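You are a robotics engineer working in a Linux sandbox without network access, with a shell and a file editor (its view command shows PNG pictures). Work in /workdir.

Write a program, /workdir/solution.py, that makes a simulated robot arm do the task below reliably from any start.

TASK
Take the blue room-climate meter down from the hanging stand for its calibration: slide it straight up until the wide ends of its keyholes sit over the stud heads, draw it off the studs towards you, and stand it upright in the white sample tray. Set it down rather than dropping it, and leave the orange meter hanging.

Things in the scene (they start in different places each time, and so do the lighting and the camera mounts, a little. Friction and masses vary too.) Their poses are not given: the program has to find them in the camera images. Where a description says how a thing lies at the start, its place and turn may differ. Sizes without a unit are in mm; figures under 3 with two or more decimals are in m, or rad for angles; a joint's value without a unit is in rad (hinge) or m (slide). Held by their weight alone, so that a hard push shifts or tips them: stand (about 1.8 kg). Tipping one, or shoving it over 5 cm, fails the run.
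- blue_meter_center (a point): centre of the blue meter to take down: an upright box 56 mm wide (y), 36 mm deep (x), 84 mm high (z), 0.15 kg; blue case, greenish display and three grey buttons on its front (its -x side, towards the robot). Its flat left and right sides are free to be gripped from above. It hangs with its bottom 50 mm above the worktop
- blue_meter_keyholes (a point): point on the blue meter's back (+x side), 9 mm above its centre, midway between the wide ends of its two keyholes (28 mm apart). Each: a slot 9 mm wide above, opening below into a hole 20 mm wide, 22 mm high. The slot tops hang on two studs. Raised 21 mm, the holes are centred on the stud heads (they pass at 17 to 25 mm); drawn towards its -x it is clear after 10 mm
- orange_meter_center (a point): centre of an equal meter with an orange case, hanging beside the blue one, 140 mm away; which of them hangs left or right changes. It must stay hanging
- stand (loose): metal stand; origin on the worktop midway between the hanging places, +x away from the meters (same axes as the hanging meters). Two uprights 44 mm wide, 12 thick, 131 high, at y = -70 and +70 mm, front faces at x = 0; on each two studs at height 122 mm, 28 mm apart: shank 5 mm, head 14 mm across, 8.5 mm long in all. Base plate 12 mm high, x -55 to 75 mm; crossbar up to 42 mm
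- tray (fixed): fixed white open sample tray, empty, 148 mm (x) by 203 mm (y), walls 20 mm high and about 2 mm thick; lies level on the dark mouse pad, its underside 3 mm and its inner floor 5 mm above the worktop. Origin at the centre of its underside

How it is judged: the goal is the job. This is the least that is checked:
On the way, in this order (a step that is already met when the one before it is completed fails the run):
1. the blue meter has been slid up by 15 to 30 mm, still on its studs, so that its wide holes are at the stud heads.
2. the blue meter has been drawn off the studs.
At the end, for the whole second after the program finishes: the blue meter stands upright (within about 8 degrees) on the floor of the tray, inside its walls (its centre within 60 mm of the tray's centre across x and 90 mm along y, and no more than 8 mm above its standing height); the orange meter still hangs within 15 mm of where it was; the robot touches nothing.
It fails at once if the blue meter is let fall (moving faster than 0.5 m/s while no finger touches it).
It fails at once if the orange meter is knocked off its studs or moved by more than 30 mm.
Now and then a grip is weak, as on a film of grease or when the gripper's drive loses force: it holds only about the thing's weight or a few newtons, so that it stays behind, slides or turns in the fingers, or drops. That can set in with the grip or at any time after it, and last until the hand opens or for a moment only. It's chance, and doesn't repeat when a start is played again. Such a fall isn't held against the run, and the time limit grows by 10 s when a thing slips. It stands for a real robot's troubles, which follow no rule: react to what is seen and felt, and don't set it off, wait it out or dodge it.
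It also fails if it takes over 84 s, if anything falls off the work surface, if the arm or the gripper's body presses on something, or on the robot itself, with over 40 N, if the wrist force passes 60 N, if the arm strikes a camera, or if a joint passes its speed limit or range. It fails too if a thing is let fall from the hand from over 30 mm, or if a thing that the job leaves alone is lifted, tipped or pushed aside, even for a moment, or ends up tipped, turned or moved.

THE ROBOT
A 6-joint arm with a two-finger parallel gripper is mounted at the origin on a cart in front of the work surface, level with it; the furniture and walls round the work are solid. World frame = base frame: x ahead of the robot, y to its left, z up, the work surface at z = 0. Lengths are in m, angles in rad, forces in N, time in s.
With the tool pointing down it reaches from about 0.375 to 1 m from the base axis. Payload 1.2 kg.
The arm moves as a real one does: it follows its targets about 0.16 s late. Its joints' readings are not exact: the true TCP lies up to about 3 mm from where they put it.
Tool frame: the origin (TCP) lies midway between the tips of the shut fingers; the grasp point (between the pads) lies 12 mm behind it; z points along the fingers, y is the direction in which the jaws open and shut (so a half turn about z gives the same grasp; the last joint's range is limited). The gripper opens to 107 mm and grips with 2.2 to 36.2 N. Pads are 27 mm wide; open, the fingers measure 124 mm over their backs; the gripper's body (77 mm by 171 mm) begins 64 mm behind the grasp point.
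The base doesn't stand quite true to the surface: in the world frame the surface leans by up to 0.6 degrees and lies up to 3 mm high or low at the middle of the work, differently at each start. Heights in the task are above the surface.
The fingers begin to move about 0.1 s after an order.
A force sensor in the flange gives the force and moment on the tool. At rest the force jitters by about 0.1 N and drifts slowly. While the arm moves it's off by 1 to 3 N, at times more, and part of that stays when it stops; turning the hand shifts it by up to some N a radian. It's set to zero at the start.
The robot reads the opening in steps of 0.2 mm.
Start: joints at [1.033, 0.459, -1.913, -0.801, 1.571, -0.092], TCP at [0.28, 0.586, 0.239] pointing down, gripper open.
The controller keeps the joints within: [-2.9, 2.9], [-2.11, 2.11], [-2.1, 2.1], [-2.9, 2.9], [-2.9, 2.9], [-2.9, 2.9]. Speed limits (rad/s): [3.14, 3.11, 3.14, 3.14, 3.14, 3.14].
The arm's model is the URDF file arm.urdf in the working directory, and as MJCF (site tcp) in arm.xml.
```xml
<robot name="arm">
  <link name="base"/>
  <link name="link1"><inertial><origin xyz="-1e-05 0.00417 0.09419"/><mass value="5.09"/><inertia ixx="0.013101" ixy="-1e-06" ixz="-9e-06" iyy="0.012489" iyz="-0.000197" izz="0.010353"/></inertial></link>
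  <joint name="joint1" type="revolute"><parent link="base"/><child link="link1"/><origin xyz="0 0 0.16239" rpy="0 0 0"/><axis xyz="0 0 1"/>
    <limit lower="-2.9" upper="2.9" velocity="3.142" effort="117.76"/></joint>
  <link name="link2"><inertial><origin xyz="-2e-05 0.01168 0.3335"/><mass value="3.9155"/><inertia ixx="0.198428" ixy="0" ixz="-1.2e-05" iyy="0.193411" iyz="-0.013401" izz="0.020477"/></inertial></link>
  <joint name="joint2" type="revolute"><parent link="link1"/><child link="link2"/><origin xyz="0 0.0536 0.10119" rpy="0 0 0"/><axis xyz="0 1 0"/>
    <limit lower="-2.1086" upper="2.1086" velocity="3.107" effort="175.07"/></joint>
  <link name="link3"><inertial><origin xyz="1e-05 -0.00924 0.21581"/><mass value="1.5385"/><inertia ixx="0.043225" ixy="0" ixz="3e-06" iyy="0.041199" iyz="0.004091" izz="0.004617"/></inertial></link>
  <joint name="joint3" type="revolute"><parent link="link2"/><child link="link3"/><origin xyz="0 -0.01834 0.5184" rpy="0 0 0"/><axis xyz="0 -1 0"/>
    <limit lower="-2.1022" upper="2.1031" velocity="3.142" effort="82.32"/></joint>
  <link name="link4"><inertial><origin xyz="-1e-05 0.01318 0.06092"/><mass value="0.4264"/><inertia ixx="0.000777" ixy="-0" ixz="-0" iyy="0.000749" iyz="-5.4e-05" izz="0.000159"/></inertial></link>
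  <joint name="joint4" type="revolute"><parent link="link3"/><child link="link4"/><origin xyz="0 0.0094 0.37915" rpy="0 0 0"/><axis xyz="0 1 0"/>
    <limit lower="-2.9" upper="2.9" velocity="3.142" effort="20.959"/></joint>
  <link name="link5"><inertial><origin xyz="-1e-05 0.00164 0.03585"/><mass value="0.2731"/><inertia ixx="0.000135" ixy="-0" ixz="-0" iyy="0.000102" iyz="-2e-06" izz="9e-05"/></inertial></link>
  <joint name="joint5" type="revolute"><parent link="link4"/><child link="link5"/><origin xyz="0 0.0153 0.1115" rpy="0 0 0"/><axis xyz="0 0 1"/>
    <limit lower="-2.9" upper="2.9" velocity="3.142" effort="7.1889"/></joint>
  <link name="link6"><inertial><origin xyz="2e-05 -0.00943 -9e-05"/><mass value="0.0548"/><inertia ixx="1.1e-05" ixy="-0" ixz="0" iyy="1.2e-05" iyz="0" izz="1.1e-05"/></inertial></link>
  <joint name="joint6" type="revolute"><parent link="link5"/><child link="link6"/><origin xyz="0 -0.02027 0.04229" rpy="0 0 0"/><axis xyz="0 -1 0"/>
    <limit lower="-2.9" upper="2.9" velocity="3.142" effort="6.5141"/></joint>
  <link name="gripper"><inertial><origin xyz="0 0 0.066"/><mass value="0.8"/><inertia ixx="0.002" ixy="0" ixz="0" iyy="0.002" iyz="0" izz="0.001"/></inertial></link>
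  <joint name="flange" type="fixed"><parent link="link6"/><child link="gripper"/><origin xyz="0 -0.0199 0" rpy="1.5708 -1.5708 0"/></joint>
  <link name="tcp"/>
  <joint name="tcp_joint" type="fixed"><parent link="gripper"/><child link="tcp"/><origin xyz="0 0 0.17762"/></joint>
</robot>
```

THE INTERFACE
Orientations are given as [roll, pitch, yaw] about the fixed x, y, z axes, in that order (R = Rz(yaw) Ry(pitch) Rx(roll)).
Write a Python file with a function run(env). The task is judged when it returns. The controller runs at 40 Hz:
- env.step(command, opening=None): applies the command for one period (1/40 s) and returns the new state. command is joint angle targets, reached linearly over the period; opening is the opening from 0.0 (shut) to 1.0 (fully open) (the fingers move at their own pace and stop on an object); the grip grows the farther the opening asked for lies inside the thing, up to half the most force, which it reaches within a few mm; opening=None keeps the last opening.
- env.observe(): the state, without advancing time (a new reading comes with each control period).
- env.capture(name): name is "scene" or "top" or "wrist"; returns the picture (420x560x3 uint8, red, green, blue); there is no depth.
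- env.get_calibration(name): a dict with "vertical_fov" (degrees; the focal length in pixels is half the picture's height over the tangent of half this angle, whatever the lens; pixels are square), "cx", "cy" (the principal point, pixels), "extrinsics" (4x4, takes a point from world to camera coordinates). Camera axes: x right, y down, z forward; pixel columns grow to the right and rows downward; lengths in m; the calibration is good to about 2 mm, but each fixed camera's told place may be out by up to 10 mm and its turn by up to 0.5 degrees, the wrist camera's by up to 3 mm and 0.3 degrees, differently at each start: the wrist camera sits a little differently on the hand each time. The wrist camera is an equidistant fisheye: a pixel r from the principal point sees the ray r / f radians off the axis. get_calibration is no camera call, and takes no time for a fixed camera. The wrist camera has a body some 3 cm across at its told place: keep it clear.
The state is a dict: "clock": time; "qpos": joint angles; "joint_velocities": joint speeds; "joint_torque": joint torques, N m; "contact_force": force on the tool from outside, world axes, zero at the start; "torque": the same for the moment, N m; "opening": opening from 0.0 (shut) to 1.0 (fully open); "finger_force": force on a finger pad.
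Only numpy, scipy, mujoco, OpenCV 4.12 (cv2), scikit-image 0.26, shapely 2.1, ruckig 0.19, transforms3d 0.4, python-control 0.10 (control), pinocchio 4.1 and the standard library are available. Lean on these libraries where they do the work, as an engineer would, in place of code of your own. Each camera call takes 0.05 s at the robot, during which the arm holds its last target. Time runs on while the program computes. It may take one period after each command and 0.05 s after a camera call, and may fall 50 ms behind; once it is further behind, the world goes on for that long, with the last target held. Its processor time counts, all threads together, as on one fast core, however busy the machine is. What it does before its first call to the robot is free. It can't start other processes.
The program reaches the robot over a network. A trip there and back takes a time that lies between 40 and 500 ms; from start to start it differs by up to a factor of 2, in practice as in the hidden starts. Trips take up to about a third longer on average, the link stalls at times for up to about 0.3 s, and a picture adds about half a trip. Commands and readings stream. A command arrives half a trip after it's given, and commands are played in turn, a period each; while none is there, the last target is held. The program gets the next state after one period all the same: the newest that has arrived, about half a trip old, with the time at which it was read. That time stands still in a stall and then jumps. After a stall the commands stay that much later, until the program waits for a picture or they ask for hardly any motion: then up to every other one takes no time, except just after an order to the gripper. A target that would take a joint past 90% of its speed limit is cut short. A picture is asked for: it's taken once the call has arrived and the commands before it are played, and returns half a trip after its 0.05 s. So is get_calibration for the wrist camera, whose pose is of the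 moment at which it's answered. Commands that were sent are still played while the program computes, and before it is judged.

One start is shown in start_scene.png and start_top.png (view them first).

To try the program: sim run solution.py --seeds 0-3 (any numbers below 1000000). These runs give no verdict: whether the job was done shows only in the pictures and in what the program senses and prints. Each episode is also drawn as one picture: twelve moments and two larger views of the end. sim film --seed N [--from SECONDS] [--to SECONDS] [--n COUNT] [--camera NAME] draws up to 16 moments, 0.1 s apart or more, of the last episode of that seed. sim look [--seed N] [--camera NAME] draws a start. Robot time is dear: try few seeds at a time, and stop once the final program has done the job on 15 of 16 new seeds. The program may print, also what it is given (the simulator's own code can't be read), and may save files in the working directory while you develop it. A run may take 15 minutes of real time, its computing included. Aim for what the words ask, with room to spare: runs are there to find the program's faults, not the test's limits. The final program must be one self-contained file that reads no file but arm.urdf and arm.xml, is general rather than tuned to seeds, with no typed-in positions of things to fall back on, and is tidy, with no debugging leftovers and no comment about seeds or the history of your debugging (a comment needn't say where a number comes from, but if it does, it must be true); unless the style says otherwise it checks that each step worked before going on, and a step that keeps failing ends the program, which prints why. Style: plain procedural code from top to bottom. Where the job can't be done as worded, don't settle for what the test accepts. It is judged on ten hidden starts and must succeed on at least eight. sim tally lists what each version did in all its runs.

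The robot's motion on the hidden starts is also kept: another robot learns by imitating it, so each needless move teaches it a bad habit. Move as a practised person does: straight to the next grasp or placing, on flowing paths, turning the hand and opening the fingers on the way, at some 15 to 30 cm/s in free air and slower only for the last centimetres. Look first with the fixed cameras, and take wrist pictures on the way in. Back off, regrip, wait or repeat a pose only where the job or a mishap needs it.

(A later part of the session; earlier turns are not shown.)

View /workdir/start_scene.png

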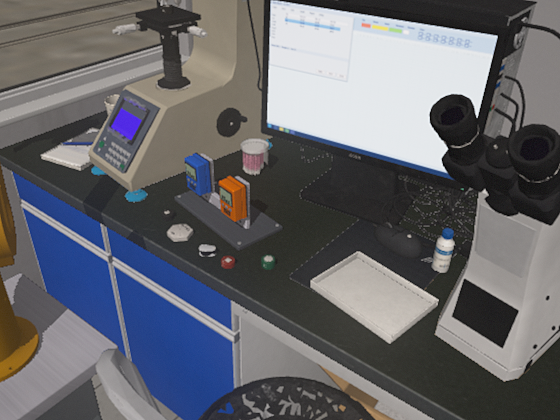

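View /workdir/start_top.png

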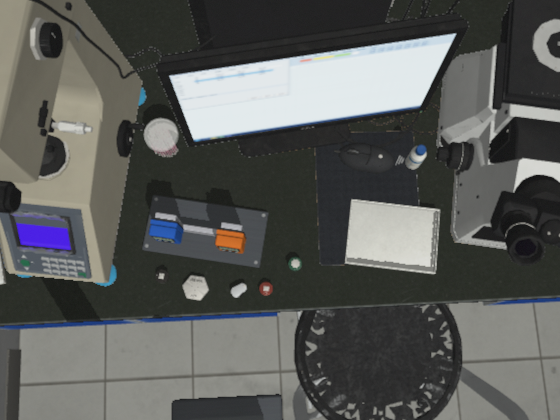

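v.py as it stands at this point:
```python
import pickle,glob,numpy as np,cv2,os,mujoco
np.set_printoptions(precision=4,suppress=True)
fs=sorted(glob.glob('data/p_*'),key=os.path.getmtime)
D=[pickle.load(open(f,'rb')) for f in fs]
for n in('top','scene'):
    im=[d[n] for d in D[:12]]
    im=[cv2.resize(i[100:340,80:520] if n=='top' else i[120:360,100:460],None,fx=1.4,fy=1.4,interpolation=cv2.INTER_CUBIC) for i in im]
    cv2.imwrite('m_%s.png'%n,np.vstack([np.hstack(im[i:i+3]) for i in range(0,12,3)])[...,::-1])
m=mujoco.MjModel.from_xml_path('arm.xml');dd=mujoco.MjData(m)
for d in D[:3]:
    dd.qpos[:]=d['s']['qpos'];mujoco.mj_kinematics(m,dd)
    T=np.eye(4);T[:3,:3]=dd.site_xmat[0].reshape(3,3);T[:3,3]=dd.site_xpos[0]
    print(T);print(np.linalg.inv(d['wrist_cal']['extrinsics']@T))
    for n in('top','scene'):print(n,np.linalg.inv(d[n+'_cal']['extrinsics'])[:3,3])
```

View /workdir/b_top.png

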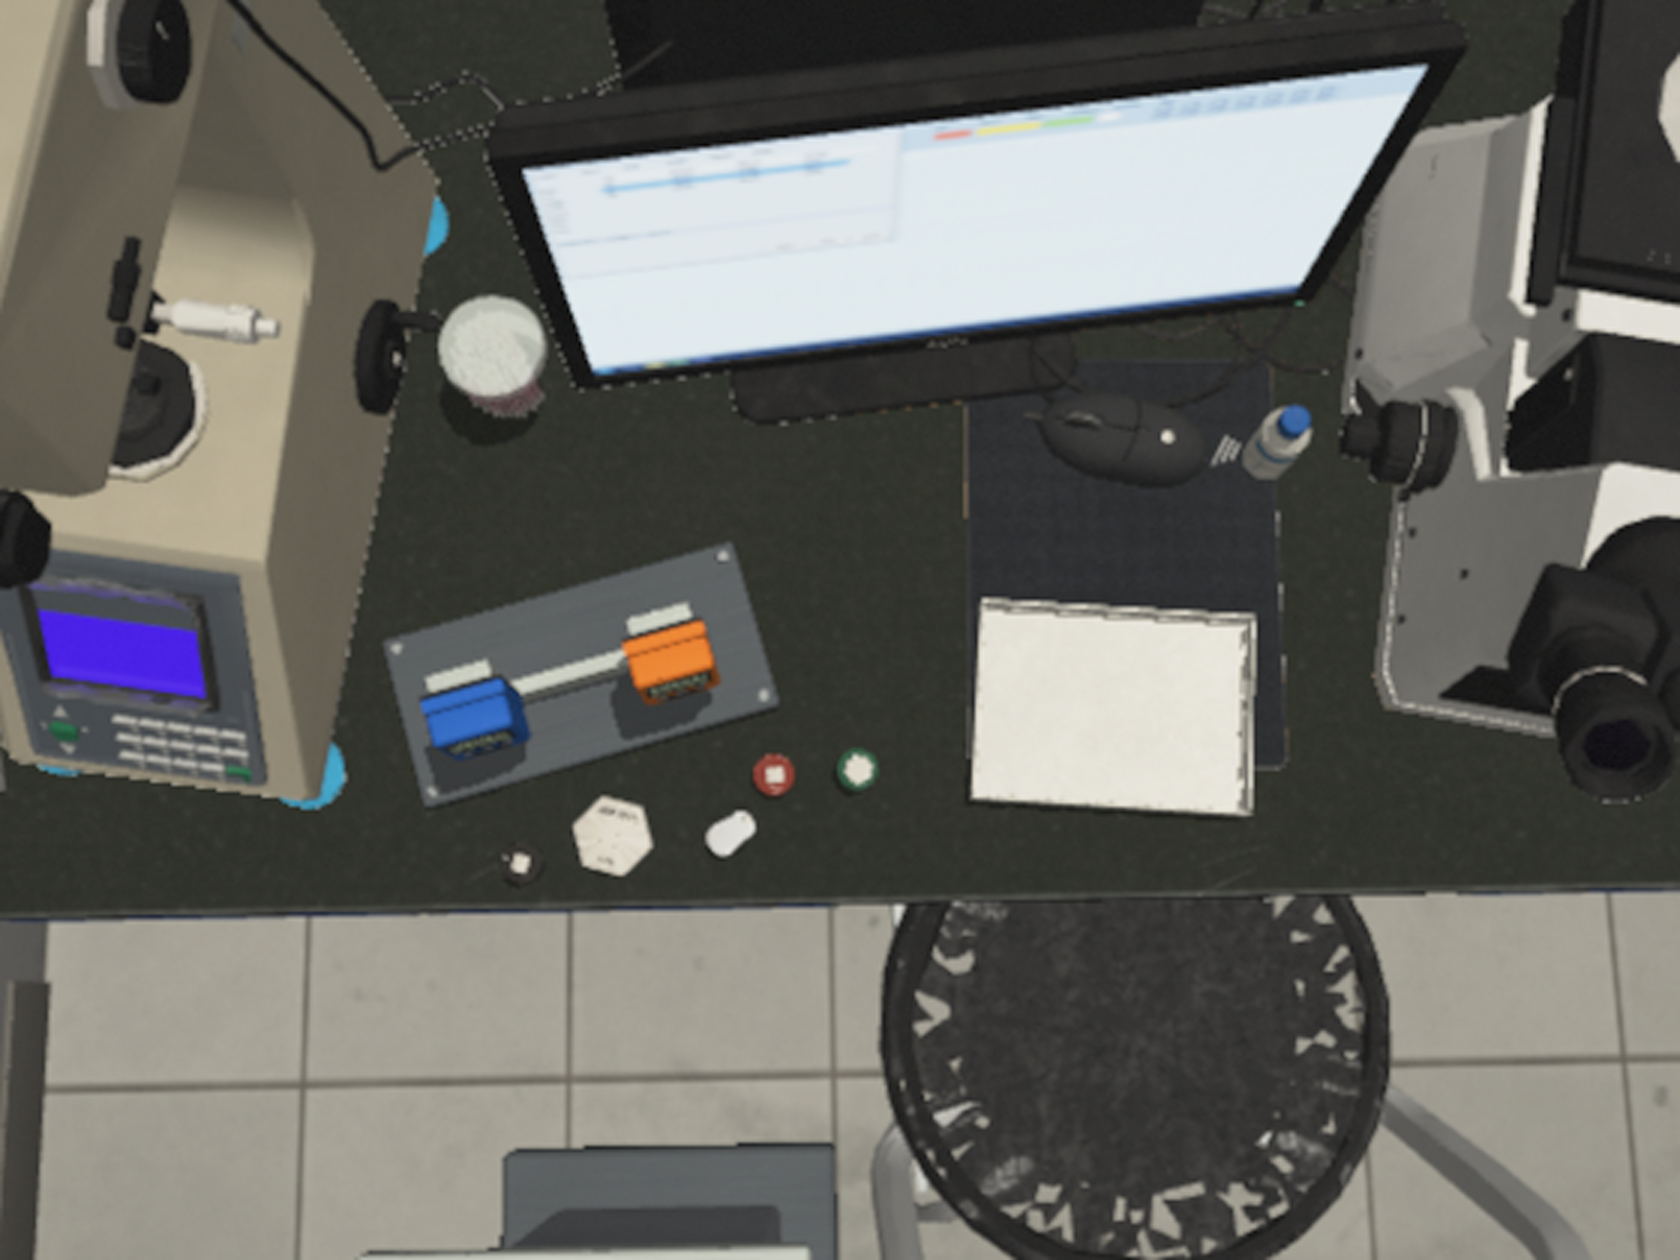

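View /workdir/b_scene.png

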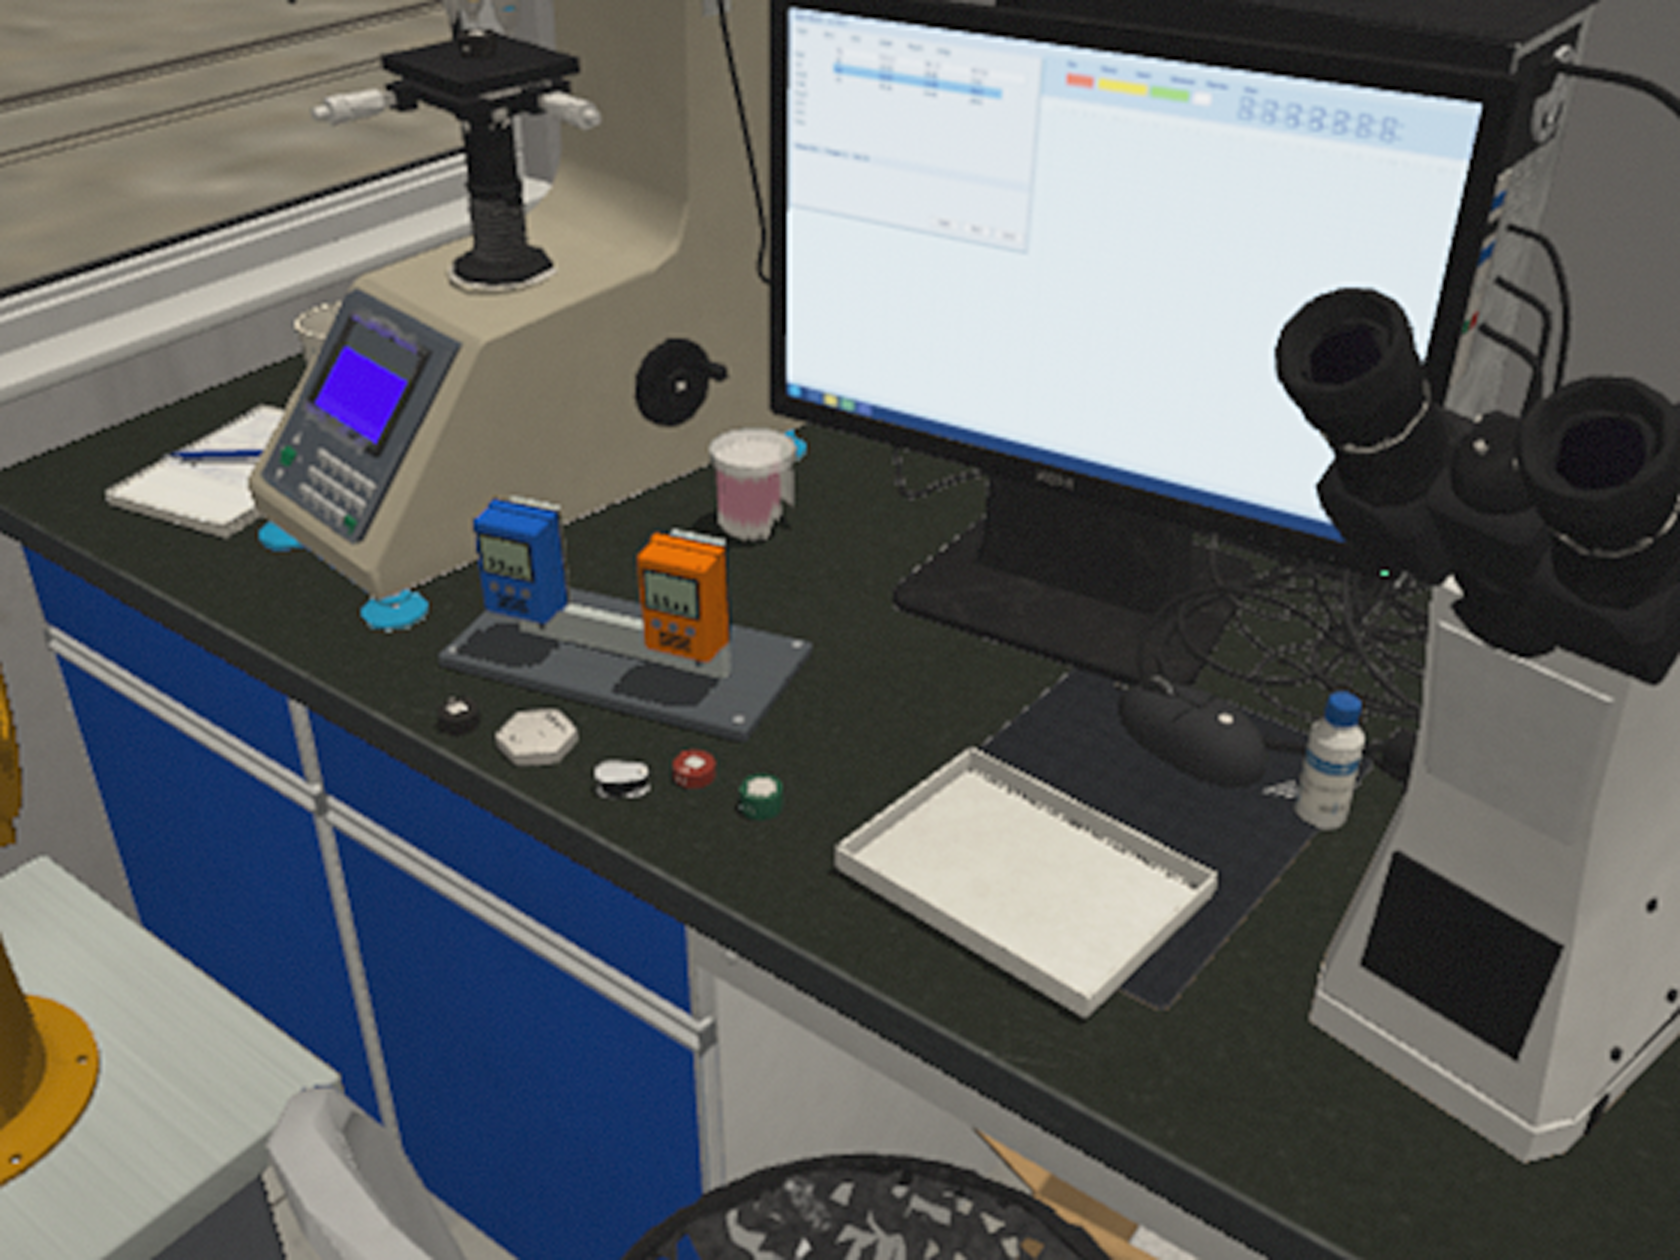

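```bash
cd /workdir; cat > v3.py <<'E'
exec(open('v.py').read().split("for n in('top'")[0])
d=D[0]
def ray(n,u,v):
    c=d[n+'_cal'];f=210/np.tan(np.radians(c['vertical_fov'])/2);T=np.linalg.inv(c['extrinsics'])
    r=T[:3,:3]@[(u/3-c['cx'])/f,(v/3-c['cy'])/f,1];return T[:3,3],r/np.linalg.norm(r)
def tri(a,b):
    o,r=ray('top',*a);p,s=ray('scene',*b);t=np.linalg.lstsq(np.c_[r,-s],p-o,rcond=None)[0];return o+t[0]*r,p+t[1]*s
for k,a,b in [('tester top front right',(265,565),(485,340)),('tester bottom FR',(320,795),(380,598)),('micrometer',(275,327),(597,120)),('mon BL',(580,388),(775,410)),('mon TL',(523,170),(790,8)),('mon TR',(1428,66),(1482,103)),('eyepiece',(1615,745),(1345,352)),('blue',(468,705),(518,515)),('orange',(668,648),(683,550)),('tray',(972,800),(836,850)),('wheel',(435,322),(722,372))]:
    print(k,*tri(a,b))
for z in(.3,.4,.5,.6):
    for k,a in(('eyep',(50,540)),('head',(105,490))):
        o,r=ray('top',*a);print(k,o+r*(z-o[2])/r[2])
E
python3 v3.py; sim look --seed 0 --camera xyz
```

```bash
cd /workdir; ls pics
```

```text
tester top front right [0.5907 0.1849 0.2179] [0.6046 0.1734 0.2175]
tester bottom FR [0.464  0.1967 0.0347] [0.4745 0.1889 0.0337]
micrometer [0.6892 0.1347 0.3769] [0.7006 0.124  0.3778]
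mon BL [ 0.7229 -0.0047  0.1586] [ 0.7348 -0.0173  0.1608]
mon TL [ 0.7376 -0.0178  0.4682] [ 0.7482 -0.0298  0.4709]
mon TR [ 0.7891 -0.4877  0.4629] [ 0.795  -0.5011  0.4706]
eyepiece [ 0.4326 -0.557   0.4538] [ 0.4396 -0.5695  0.4599]
blue [0.5123 0.0728 0.1315] [0.5236 0.0633 0.1313]
orange [ 0.5488 -0.0609  0.1302] [ 0.5602 -0.0719  0.1313]
tray [ 0.4533 -0.2705  0.0181] [ 0.4661 -0.284   0.0203]
wheel [0.7761 0.0968 0.1456] [0.7874 0.0853 0.1472]
eyep [0.589 0.286 0.3  ]
head [0.6187 0.2553 0.3   ]
eyep [0.5642 0.2431 0.4   ]
head [0.5911 0.2153 0.4   ]
eyep [0.5393 0.2003 0.5   ]
head [0.5635 0.1752 0.5   ]
eyep [0.5145 0.1574 0.6   ]
head [0.5358 0.1352 0.6   ]
refused: cameras: scene, top, wrist
```

```text
look_1.png
look_2.png
```

```bash
cd /workdir; cat > base.py <<'E'
import numpy as np, cv2, mujoco, pickle
from scipy.spatial.transform import Rotation
DT=1/40
MODEL=mujoco.MjModel.from_xml_path('arm.xml'); DATA=mujoco.MjData(MODEL)
def pose(R,p):
    T=np.eye(4);T[:3,:3]=R;T[:3,3]=p;return T
def fk(q):
    DATA.qpos[:]=q;mujoco.mj_kinematics(MODEL,DATA);return pose(DATA.site_xmat[0].reshape(3,3),DATA.site_xpos[0])
def ik(T,q):
    q=q.copy();J=np.zeros((6,6))
    for _ in range(20):
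        C=fk(q);e=np.r_[T[:3,3]-C[:3,3],cv2.Rodrigues(T[:3,:3]@C[:3,:3].T)[0].ravel()]
        if np.abs(e).max()<2e-5:break
        mujoco.mj_comPos(MODEL,DATA);mujoco.mj_jacSite(MODEL,DATA,J[:3],J[3:],0)
        q+=np.linalg.solve(J.T@J+1e-6*np.eye(6),J.T@e)
    return q
def down(p,yaw): return pose(Rotation.from_euler('xyz',[np.pi,0,yaw]).as_matrix(),p)
def plan(T0,legs,smooth=.5):
    t=[0];x=[np.r_[T0[:3,3],0,0,0]]
    for T,v in legs:
        x.append(np.r_[T[:3,3],Rotation.from_matrix(T[:3,:3]@T0[:3,:3].T).as_rotvec()])
        d=x[-1]-x[-2];t.append(t[-1]+max(np.linalg.norm(d[:3])/v,np.linalg.norm(d[3:])/1.0,DT))
    n=int(smooth/DT);w=np.hanning(n+2)[1:-1];w/=w.sum()
    ts=np.arange(-(n-2)*DT,t[-1]+n*DT,DT)
    X=np.array([np.convolve(np.interp(ts,t,c),w,'valid') for c in np.array(x).T]).T
    return [pose(Rotation.from_rotvec(r[3:]).as_matrix()@T0[:3,:3],r[:3]) for r in X]
def onplane(px,c,z):
    f=210/np.tan(np.radians(c['vertical_fov'])/2);T=np.linalg.inv(c['extrinsics'])
    r=np.c_[(np.atleast_2d(px)-[c['cx'],c['cy']])/f,np.ones(len(np.atleast_2d(px)))]@T[:3,:3].T
    return T[:3,3]+r*((z-T[2,3])/r[:,2:])
def blobs(m,c,z):
    out=[]
    for k in cv2.findContours(m,cv2.RETR_EXTERNAL,cv2.CHAIN_APPROX_NONE)[0]:
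        if cv2.contourArea(k)<100: continue
        P=onplane(k[:,0],c,z)[:,:2].astype('f');(x,y),s,a=cv2.minAreaRect(P);out.append((np.array([x,y]),np.sort(s),cv2.contourArea(P)))
    return out
def survey(im,c):
    h=cv2.cvtColor(im,cv2.COLOR_RGB2HSV)
    B=blobs(cv2.inRange(h,(102,120,50),(117,255,255)),c,.11);O=blobs(cv2.inRange(h,(6,130,80),(26,255,255)),c,.11)
    W=blobs(cv2.inRange(h,(0,0,140),(180,60,255)),c,.02)
    b,o=min(((b,o) for b in B for o in O),key=lambda p:abs(np.linalg.norm(p[0][0]-p[1][0])-.14))
    w=min(W,key=lambda w:np.abs(w[1]-[.148,.203]).sum())
    d=b[0]-o[0];d*=np.sign(d[1])
    return b[0],np.arctan2(-d[0],d[1]),w[0],(b,o,w)
E
cat > v4.py <<'E'
exec(open('v.py').read().split("for n in('top'")[0])
from base import *
for d in D: print(*survey(d['top'],d['top_cal']))
E
python3 v4.py
cat base.py > probe2.py; cat >> probe2.py <<'E'
def run(env):
    L={'log':[],'pics':[]}
    im=env.capture('top');c=env.get_calibration('top');wc=env.get_calibration('wrist')
    L.update(top=im,top_cal=c,wrist_cal=wc)
    b,yaw,tr,_=survey(im,c);S={'q':env.observe()['qpos'].copy()};L['q0']=S['q'].copy();L['est']=b,yaw,tr
    def go(legs,sm=.5):
        for T in plan(fk(S['q']),legs,sm):
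            S['q']=ik(T,S['q']);L['log'].append((S['q'],env.step(S['q'])))
    def pic():
        for _ in range(10):L['log'].append((S['q'],env.step(S['q'])))
        L['pics'].append((env.capture('wrist'),env.observe()))
    go([(down([.37,.24,.23],.55),.3),(down([*b,.20],yaw),.25)],.7);pic()
    go([(down([*b,.16],yaw),.1)]);pic()
    go([(down([*(b-[.03,0]),.18],yaw),.1)]);pic()
    pickle.dump(L,open('data/h_%d.pkl'%int(im.astype(int).sum()),'wb'))
E
sim run probe2.py --seeds 0-2
```

```text
[0.5068 0.073 ] 0.26513004175904364 [ 0.5212 -0.3759] ((array([0.5068, 0.073 ]), array([0.0475, 0.0664]), 0.00222111301501976), (array([ 0.543 , -0.0602]), array([0.0478, 0.057 ]), 0.00196513353375366), (array([ 0.5212, -0.3759]), array([0.1481, 0.2035]), 0.029252930248376607))
[0.6255 0.0583] -0.27465636979471403 [ 0.5238 -0.405 ] ((array([0.6255, 0.0583]), array([0.0426, 0.0796]), 0.0024560509094937455), (array([ 0.5878, -0.0754]), array([0.0463, 0.0648]), 0.0021658465623061174), (array([ 0.5238, -0.405 ]), array([0.1474, 0.2052]), 0.029387746291087424))
[ 0.5709 -0.1511] -0.2975308204053829 [ 0.539  -0.4305] ((array([ 0.5709, -0.1511]), array([0.0466, 0.0605]), 0.0020460230843006855), (array([ 0.6118, -0.0175]), array([0.0473, 0.0702]), 0.002358784202021947), (array([ 0.539 , -0.4305]), array([0.1491, 0.2045]), 0.0290403171374658))
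[ 0.5742 -0.0664] 0.0464985655234318 [ 0.4987 -0.4443] ((array([ 0.5742, -0.0664]), array([0.0474, 0.0609]), 0.0020379916324761993), (array([ 0.5807, -0.2061]), array([0.0481, 0.057 ]), 0.0019344858058150116), (array([ 0.4987, -0.4443]), array([0.1493, 0.2046]), 0.028640937939219402))
[0.5516 0.0206] 0.27361196155847356 [ 0.516  -0.4308] ((array([0.5516, 0.0206]), array([0.0481, 0.0624]), 0.0020899242581689462), (array([ 0.5892, -0.1134]), array([0.0488, 0.0569]), 0.001919789518829873), (array([ 0.516 , -0.4308]), array([0.1487, 0.2041]), 0.029558925516112833))
[0.6075 0.0329] -0.07171796026570439 [ 0.5448 -0.3405] ((array([0.6075, 0.0329]), array([0.0475, 0.069 ]), 0.0022468161054346493), (array([ 0.5975, -0.1058]), array([0.0467, 0.06  ]), 0.0019724814461530293), (array([ 0.5448, -0.3405]), array([0.1503, 0.2057]), 0.03012943278443103))
[ 0.6269 -0.0126] -0.13855444712638262 [ 0.5755 -0.4159] ((array([ 0.6269, -0.0126]), array([0.0495, 0.0673]), 0.002272265634588159), (array([ 0.608 , -0.1484]), array([0.0493, 0.0581]), 0.0019469199753989752), (array([ 0.5755, -0.4159]), array([0.1486, 0.2029]), 0.029360999618539996))
[ 0.5519 -0.1831] -0.16372132722945842 [ 0.5722 -0.3979] ((array([ 0.5519, -0.1831]), array([0.0448, 0.0576]), 0.0019359650628070213), (array([ 0.5746, -0.0458]), array([0.044 , 0.0659]), 0.0021425049598913504), (array([ 0.5722, -0.3979]), array([0.15  , 0.2045]), 0.02976065383319826))
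[ 0.6609 -0.1313] 0.16494429578258515 [ 0.5471 -0.3246] ((array([ 0.6609, -0.1313]), array([0.0539, 0.0552]), 0.0019746436969039216), (array([0.6379, 0.0067]), array([0.0545, 0.062 ]), 0.002166176892602737), (array([ 0.5471, -0.3246]), array([0.1494, 0.2048]), 0.029771098433195586))
[ 0.5523 -0.0271] 0.1513324510545241 [ 0.4898 -0.4199] ((array([ 0.5523, -0.0271]), array([0.0456, 0.0612]), 0.002023329922262557), (array([ 0.5736, -0.1666]), array([0.0471, 0.057 ]), 0.0019563034782557054), (array([ 0.4898, -0.4199]), array([0.1489, 0.2034]), 0.028665560371866405))
[ 0.5469 -0.1575] 0.1697371632398817 [ 0.5482 -0.3753] ((array([ 0.5469, -0.1575]), array([0.0458, 0.0574]), 0.0018786403667596652), (array([ 0.5231, -0.0183]), array([0.046 , 0.0619]), 0.002044784050423569), (array([ 0.5482, -0.3753]), array([0.1499, 0.2054]), 0.030015143876497508))
[ 0.5385 -0.1857] -0.28018415024918175 [ 0.5545 -0.436 ] ((array([ 0.5385, -0.1857]), array([0.0463, 0.0584]), 0.0020068673941788795), (array([ 0.5766, -0.0531]), array([0.046 , 0.0674]), 0.002229619005044148), (array([ 0.5545, -0.436 ]), array([0.1486, 0.2042]), 0.02943674979843447))
seed 0: stopped at 2.80 s: the arm or the gripper's body pressed on something with over 40 N (gripper body/arm wrist3 on hardness_tester_c32) (2.8 s)
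  peaks (forces smoothed over 0.04 s; joint_speed as a share of its limit): {'wrist_N': 42.27, 'joint_speed': 0.18}
seed 1: stopped at 3.08 s: the arm or the gripper's body pressed on something with over 40 N (gripper body/arm wrist3 on hardness_tester_c32) (3.08 s)
  peaks (forces smoothed over 0.04 s; joint_speed as a share of its limit): {'wrist_N': 43.5, 'joint_speed': 0.18}
seed 2: stopped at 2.83 s: the arm or the gripper's body pressed on something with over 40 N (gripper body/arm wrist3 on hardness_tester_c32) (2.83 s)
  peaks (forces smoothed over 0.04 s; joint_speed as a share of its limit): {'wrist_N': 43.39, 'joint_speed': 0.18}
seed 0 drawn, picture: /workdir/pics/film_18_0.png
seed 1 drawn, picture: /workdir/pics/film_18_1.png
seed 2 drawn, picture: /workdir/pics/film_18_2.png
3 run
```

View /workdir/pics/film_18_0.png

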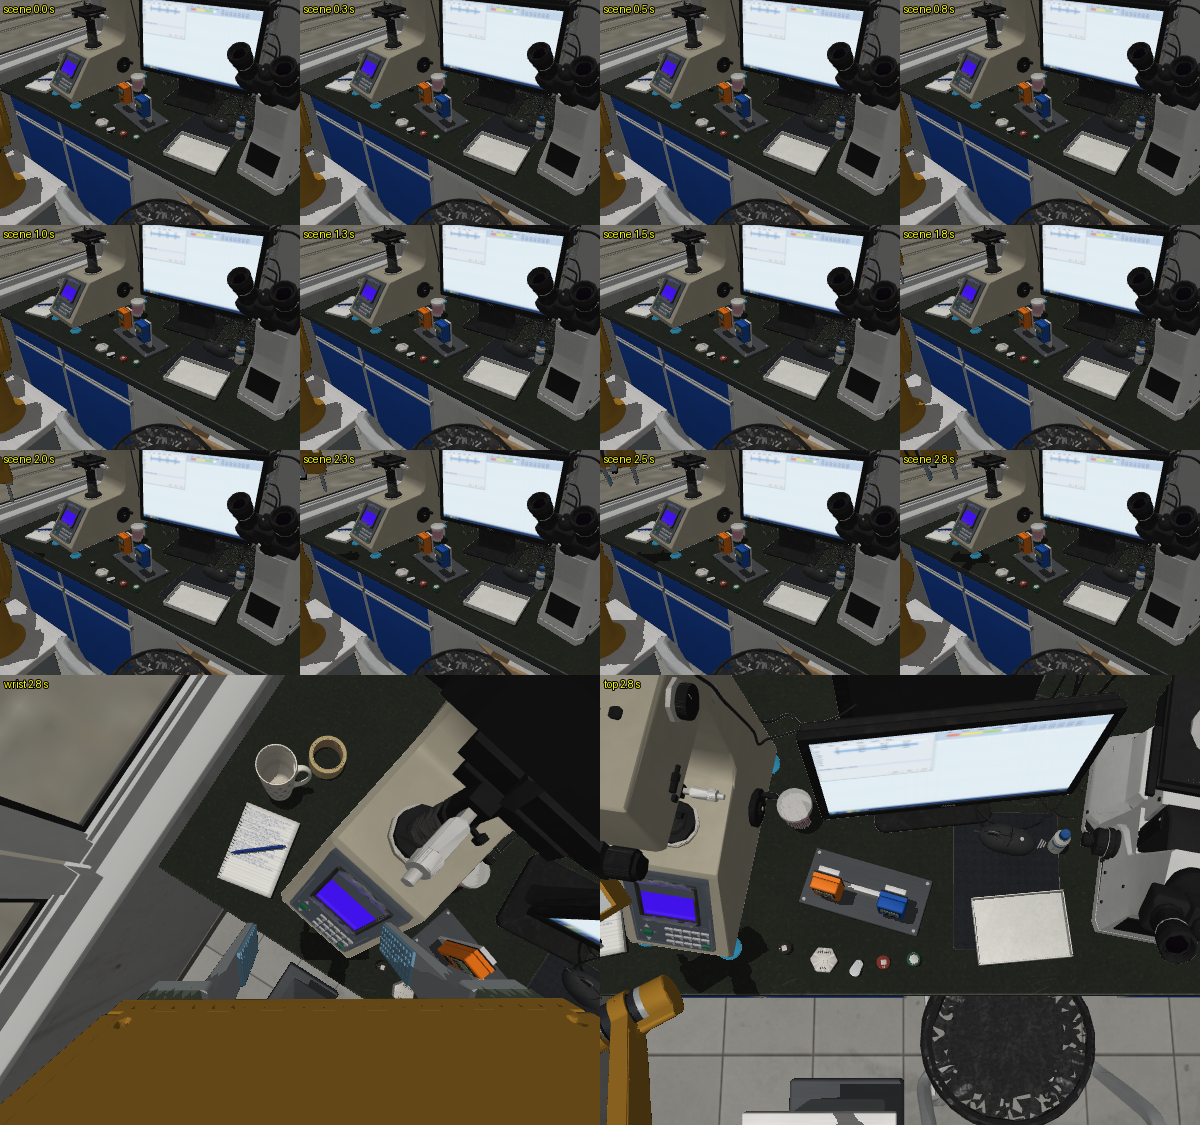

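```bash
cd /workdir; cat > v5.py <<'E'
exec(open('v.py').read().split("for n in('top'")[0])
from base import *
d=D[0];q=d['s']['qpos'].copy()
def pr(n,p):
    c=d[n+'_cal'];f=210/np.tan(np.radians(c['vertical_fov'])/2);x=c['extrinsics']@[*p,1];return x[:2]/x[2]*f+[c['cx'],c['cy']]
for i,T in enumerate(plan(fk(q),[(down([.37,.24,.23],.55),.3),(down([.55,-.15,.20],0),.25)],.7)):
    q=ik(T,q)
    if i%8==0: print(i,q,fk(q)[:3,3],pr('scene',T[:3,3]),pr('top',T[:3,3]),DATA.xpos[3],DATA.xpos[4],DATA.xpos[6])
E
python3 v5.py; sim film --seed 0 --from 2.2 --to 2.8 --n 4 --camera top;  sim film --seed 0 --from 1.6 --to 2.8 --n 6 --camera wrist
```

```text
0 [ 1.0326  0.4585 -1.9133 -0.8001  1.5708 -0.0924] [0.2801 0.5862 0.2382] [-60.5013 107.5859] [-148.1772  361.2408] [0.0873 0.2151 0.7284] [0.2145 0.4465 0.4562] [0.2802 0.5864 0.4358]
8 [ 1.0274  0.4535 -1.9231 -0.8048  1.5708 -0.09  ] [0.2813 0.5816 0.2381] [-59.0727 107.9217] [-145.4846  360.5026] [0.0873 0.2126 0.7296] [0.215  0.4423 0.4561] [0.2814 0.5818 0.4357]
16 [ 0.9928  0.4224 -1.9833 -0.8341  1.5708 -0.0763] [0.2888 0.5526 0.2374] [-49.9001 110.0772] [-128.3865  355.8147] [0.0866 0.1973 0.7364] [0.2177 0.4156 0.4554] [0.2889 0.5527 0.435 ]
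24 [ 0.9227  0.3682 -2.0865 -0.8832  1.5708 -0.0577] [0.3027 0.4991 0.2362] [-32.6247 114.1368] [-97.0476 347.2224] [0.0845 0.17   0.7472] [0.2222 0.3674 0.4541] [0.3028 0.4992 0.4337]
32 [ 0.8359  0.3139 -2.1872 -0.9297  1.5708 -0.048 ] [0.3178 0.441  0.2348] [-13.3124 118.675 ] [-63.2885 337.9665] [0.0812 0.1424 0.7567] [0.2261 0.3168 0.4527] [0.3179 0.4411 0.4323]
40 [ 0.7369  0.2648 -2.2755 -0.9691  1.5708 -0.0506] [0.3329 0.383  0.2334] [  6.6186 123.3587] [-29.781  328.7796] [0.0768 0.1173 0.7639] [0.2293 0.2684 0.4513] [0.3329 0.383  0.4309]
48 [ 0.6249  0.2222 -2.3503 -1.0015  1.5708 -0.0661] [0.348  0.3249 0.232 ] [ 27.1961 128.1939] [  3.4723 319.661 ] [0.072  0.0954 0.7692] [0.2322 0.2226 0.4498] [0.348  0.325  0.4295]
56 [ 0.5021  0.1896 -2.4081 -1.0268  1.5708 -0.0954] [0.3635 0.268  0.2305] [ 48.3852 133.0512] [ 35.9069 310.3393] [0.0687 0.0779 0.7727] [0.2361 0.1806 0.4483] [0.3636 0.268  0.428 ]
64 [ 0.3791  0.1765 -2.4405 -1.0462  1.5708 -0.1389] [0.3816 0.2166 0.228 ] [ 69.82   137.3594] [ 65.2675 299.7753] [0.0715 0.0664 0.7739] [0.2444 0.1454 0.4458] [0.3816 0.2166 0.4255]
72 [ 0.263   0.1821 -2.4499 -1.0612  1.5708 -0.1888] [0.4021 0.1704 0.2246] [ 91.2572 141.0812] [ 91.6482 288.0919] [0.0815 0.0585 0.7734] [0.2576 0.1156 0.4424] [0.4021 0.1704 0.4222]
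80 [ 0.1512  0.1977 -2.4449 -1.0718  1.5708 -0.2368] [0.423  0.1251 0.2212] [112.9145 144.7368] [117.2393 276.3428] [0.0954 0.0502 0.7719] [0.2733 0.0868 0.439 ] [0.423  0.1251 0.4187]
88 [ 0.0445  0.221  -2.427  -1.0773  1.5708 -0.2795] [0.4439 0.0798 0.2177] [134.8674 148.4421] [142.5087 264.741 ] [0.112  0.0403 0.7694] [0.291  0.0577 0.4355] [0.4439 0.0798 0.4152]
96 [-0.0549  0.2507 -2.3967 -1.0766  1.5708 -0.3151] [0.4648 0.0345 0.2142] [157.1221 152.1985] [167.4628 253.2838] [0.1304 0.0282 0.7658] [0.3104 0.0277 0.432 ] [0.4648 0.0345 0.4117]
104 [-0.1459  0.2857 -2.3544 -1.0693  1.5708 -0.3422] [ 0.4857 -0.0108  0.2107] [179.6849 156.0068] [192.1075 241.9688] [0.1497 0.0136 0.761 ] [ 0.3314 -0.0035  0.4285] [ 0.4857 -0.0108  0.4082]
112 [-0.2281  0.3248 -2.3011 -1.0552  1.5708 -0.3606] [ 0.5066 -0.0561  0.2072] [202.5622 159.8682] [216.4486 230.7931] [ 0.1691 -0.0031  0.7549] [ 0.3534 -0.0362  0.425 ] [ 0.5066 -0.0561  0.4047]
120 [-0.3011  0.3671 -2.2381 -1.0343  1.5708 -0.3702] [ 0.5274 -0.101   0.2038] [225.5802 163.7533] [240.3069 219.8391] [ 0.1881 -0.0215  0.7474] [ 0.376  -0.07    0.4216] [ 0.5274 -0.101   0.4013]
128 [-0.353   0.4024 -2.1818 -1.0133  1.5708 -0.3722] [ 0.5437 -0.1365  0.201 ] [243.9665 166.8567] [258.9251 211.291 ] [ 0.2027 -0.0371  0.7406] [ 0.3941 -0.0976  0.4188] [ 0.5437 -0.1365  0.3986]
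136 [-0.3706  0.4155 -2.16   -1.0048  1.5708 -0.3717] [ 0.5497 -0.1492  0.2001] [250.6555 167.9857] [265.6043 208.2244] [ 0.2078 -0.0429  0.7379] [ 0.4008 -0.1078  0.4178] [ 0.5497 -0.1492  0.3976]
picture: /workdir/pics/part_0_0.png
picture: /workdir/pics/part_1_0.png
```

View /workdir/pics/part_0_0.png

View /workdir/pics/part_1_0.png

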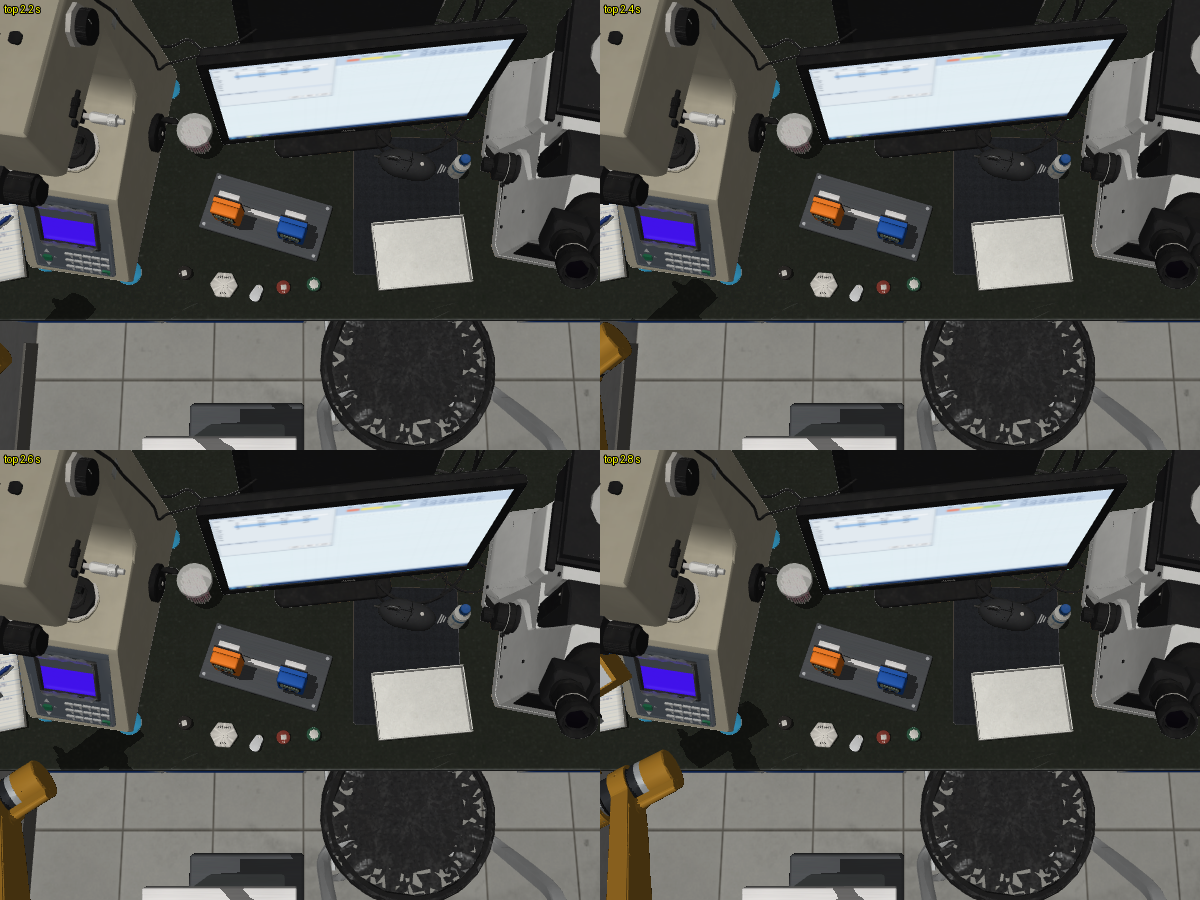

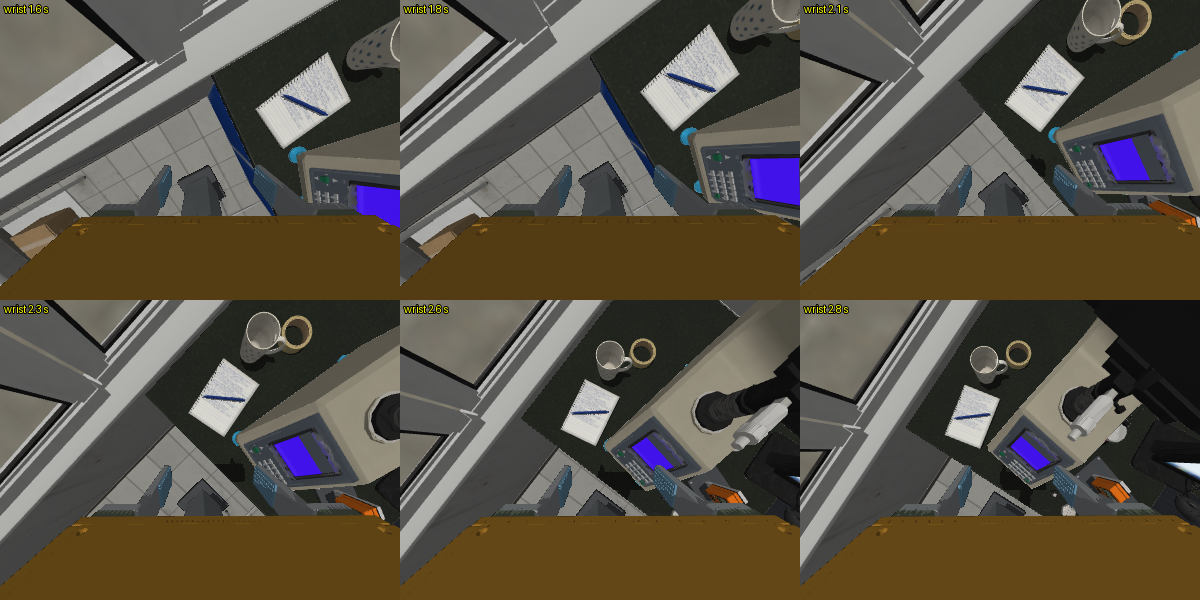

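```bash
cd /workdir; cat base.py > probe3.py; cat >> probe3.py <<'E'
def run(env):
    L={'pics':[]};q=env.observe()['qpos'].copy()
    for n in('top','scene'):L[n]=env.capture(n);L[n+'_cal']=env.get_calibration(n)
    for g,n in [([1.25,.25,-2.05,-.73,1.57,0],40),([1.25,.25,-2.05,-.73,3.14-.35,-1.57],70),([.7,-.45,-2.05,-.03,2.8,-1.57],80),([0,-.45,-2.05,-.03,1.57,-1.57],70),([-.3,-.45,-2.05,-.03,.7,1.57],90)]:
        g=np.array(g)
        for i in range(n+12):
            s=min(1,(i+1)/n);env.step(q+(g-q)*s*s*(3-2*s))
        q=g;L['pics'].append((env.capture('wrist'),env.get_calibration('wrist')))
    pickle.dump(L,open('data/explore.pkl','wb'))
E
python3 -c "
from base import *
np.set_printoptions(precision=3,suppress=True)
for g in [[1.25,.25,-2.05,-.73,1.57,0],[1.25,.25,-2.05,-.73,2.8,-1.57],[1.25,.25,-2.05,-.73,.3,-1.57],[.7,-.45,-2.05,-.03,2.8,-1.57],[.7,-.45,-2.05,-.03,.3,-1.57],[-.3,-.45,-2.05,-.03,.7,1.57]]:print(fk(g)[:3],DATA.xpos[6])
"
```

```text
[[ 0.315  0.949  0.001  0.121]
 [ 0.949 -0.315  0.001  0.555]
 [ 0.001  0.001 -1.     0.296]] [0.121 0.555 0.493]
[[-0.318  0.316 -0.894 -0.074]
 [ 0.106  0.949  0.297  0.62 ]
 [ 0.942  0.    -0.335  0.44 ]] [0.103 0.561 0.507]
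[[-0.28   0.316  0.907  0.319]
 [ 0.095  0.949 -0.301  0.489]
 [-0.955  0.002 -0.296  0.449]] [0.14  0.549 0.507]
[[-0.216  0.765 -0.607  0.064]
 [ 0.256  0.644  0.721  0.401]
 [ 0.942  0.    -0.335  0.646]] [0.184 0.258 0.713]
[[-0.189  0.765  0.616  0.33 ]
 [ 0.227  0.644 -0.731  0.085]
 [-0.955  0.002 -0.296  0.655]] [0.209 0.229 0.713]
[[-0.19  -0.955 -0.226  0.262]
 [-0.615  0.295 -0.731 -0.193]
 [ 0.765 -0.    -0.644  0.579]] [ 0.307 -0.048  0.706]
```

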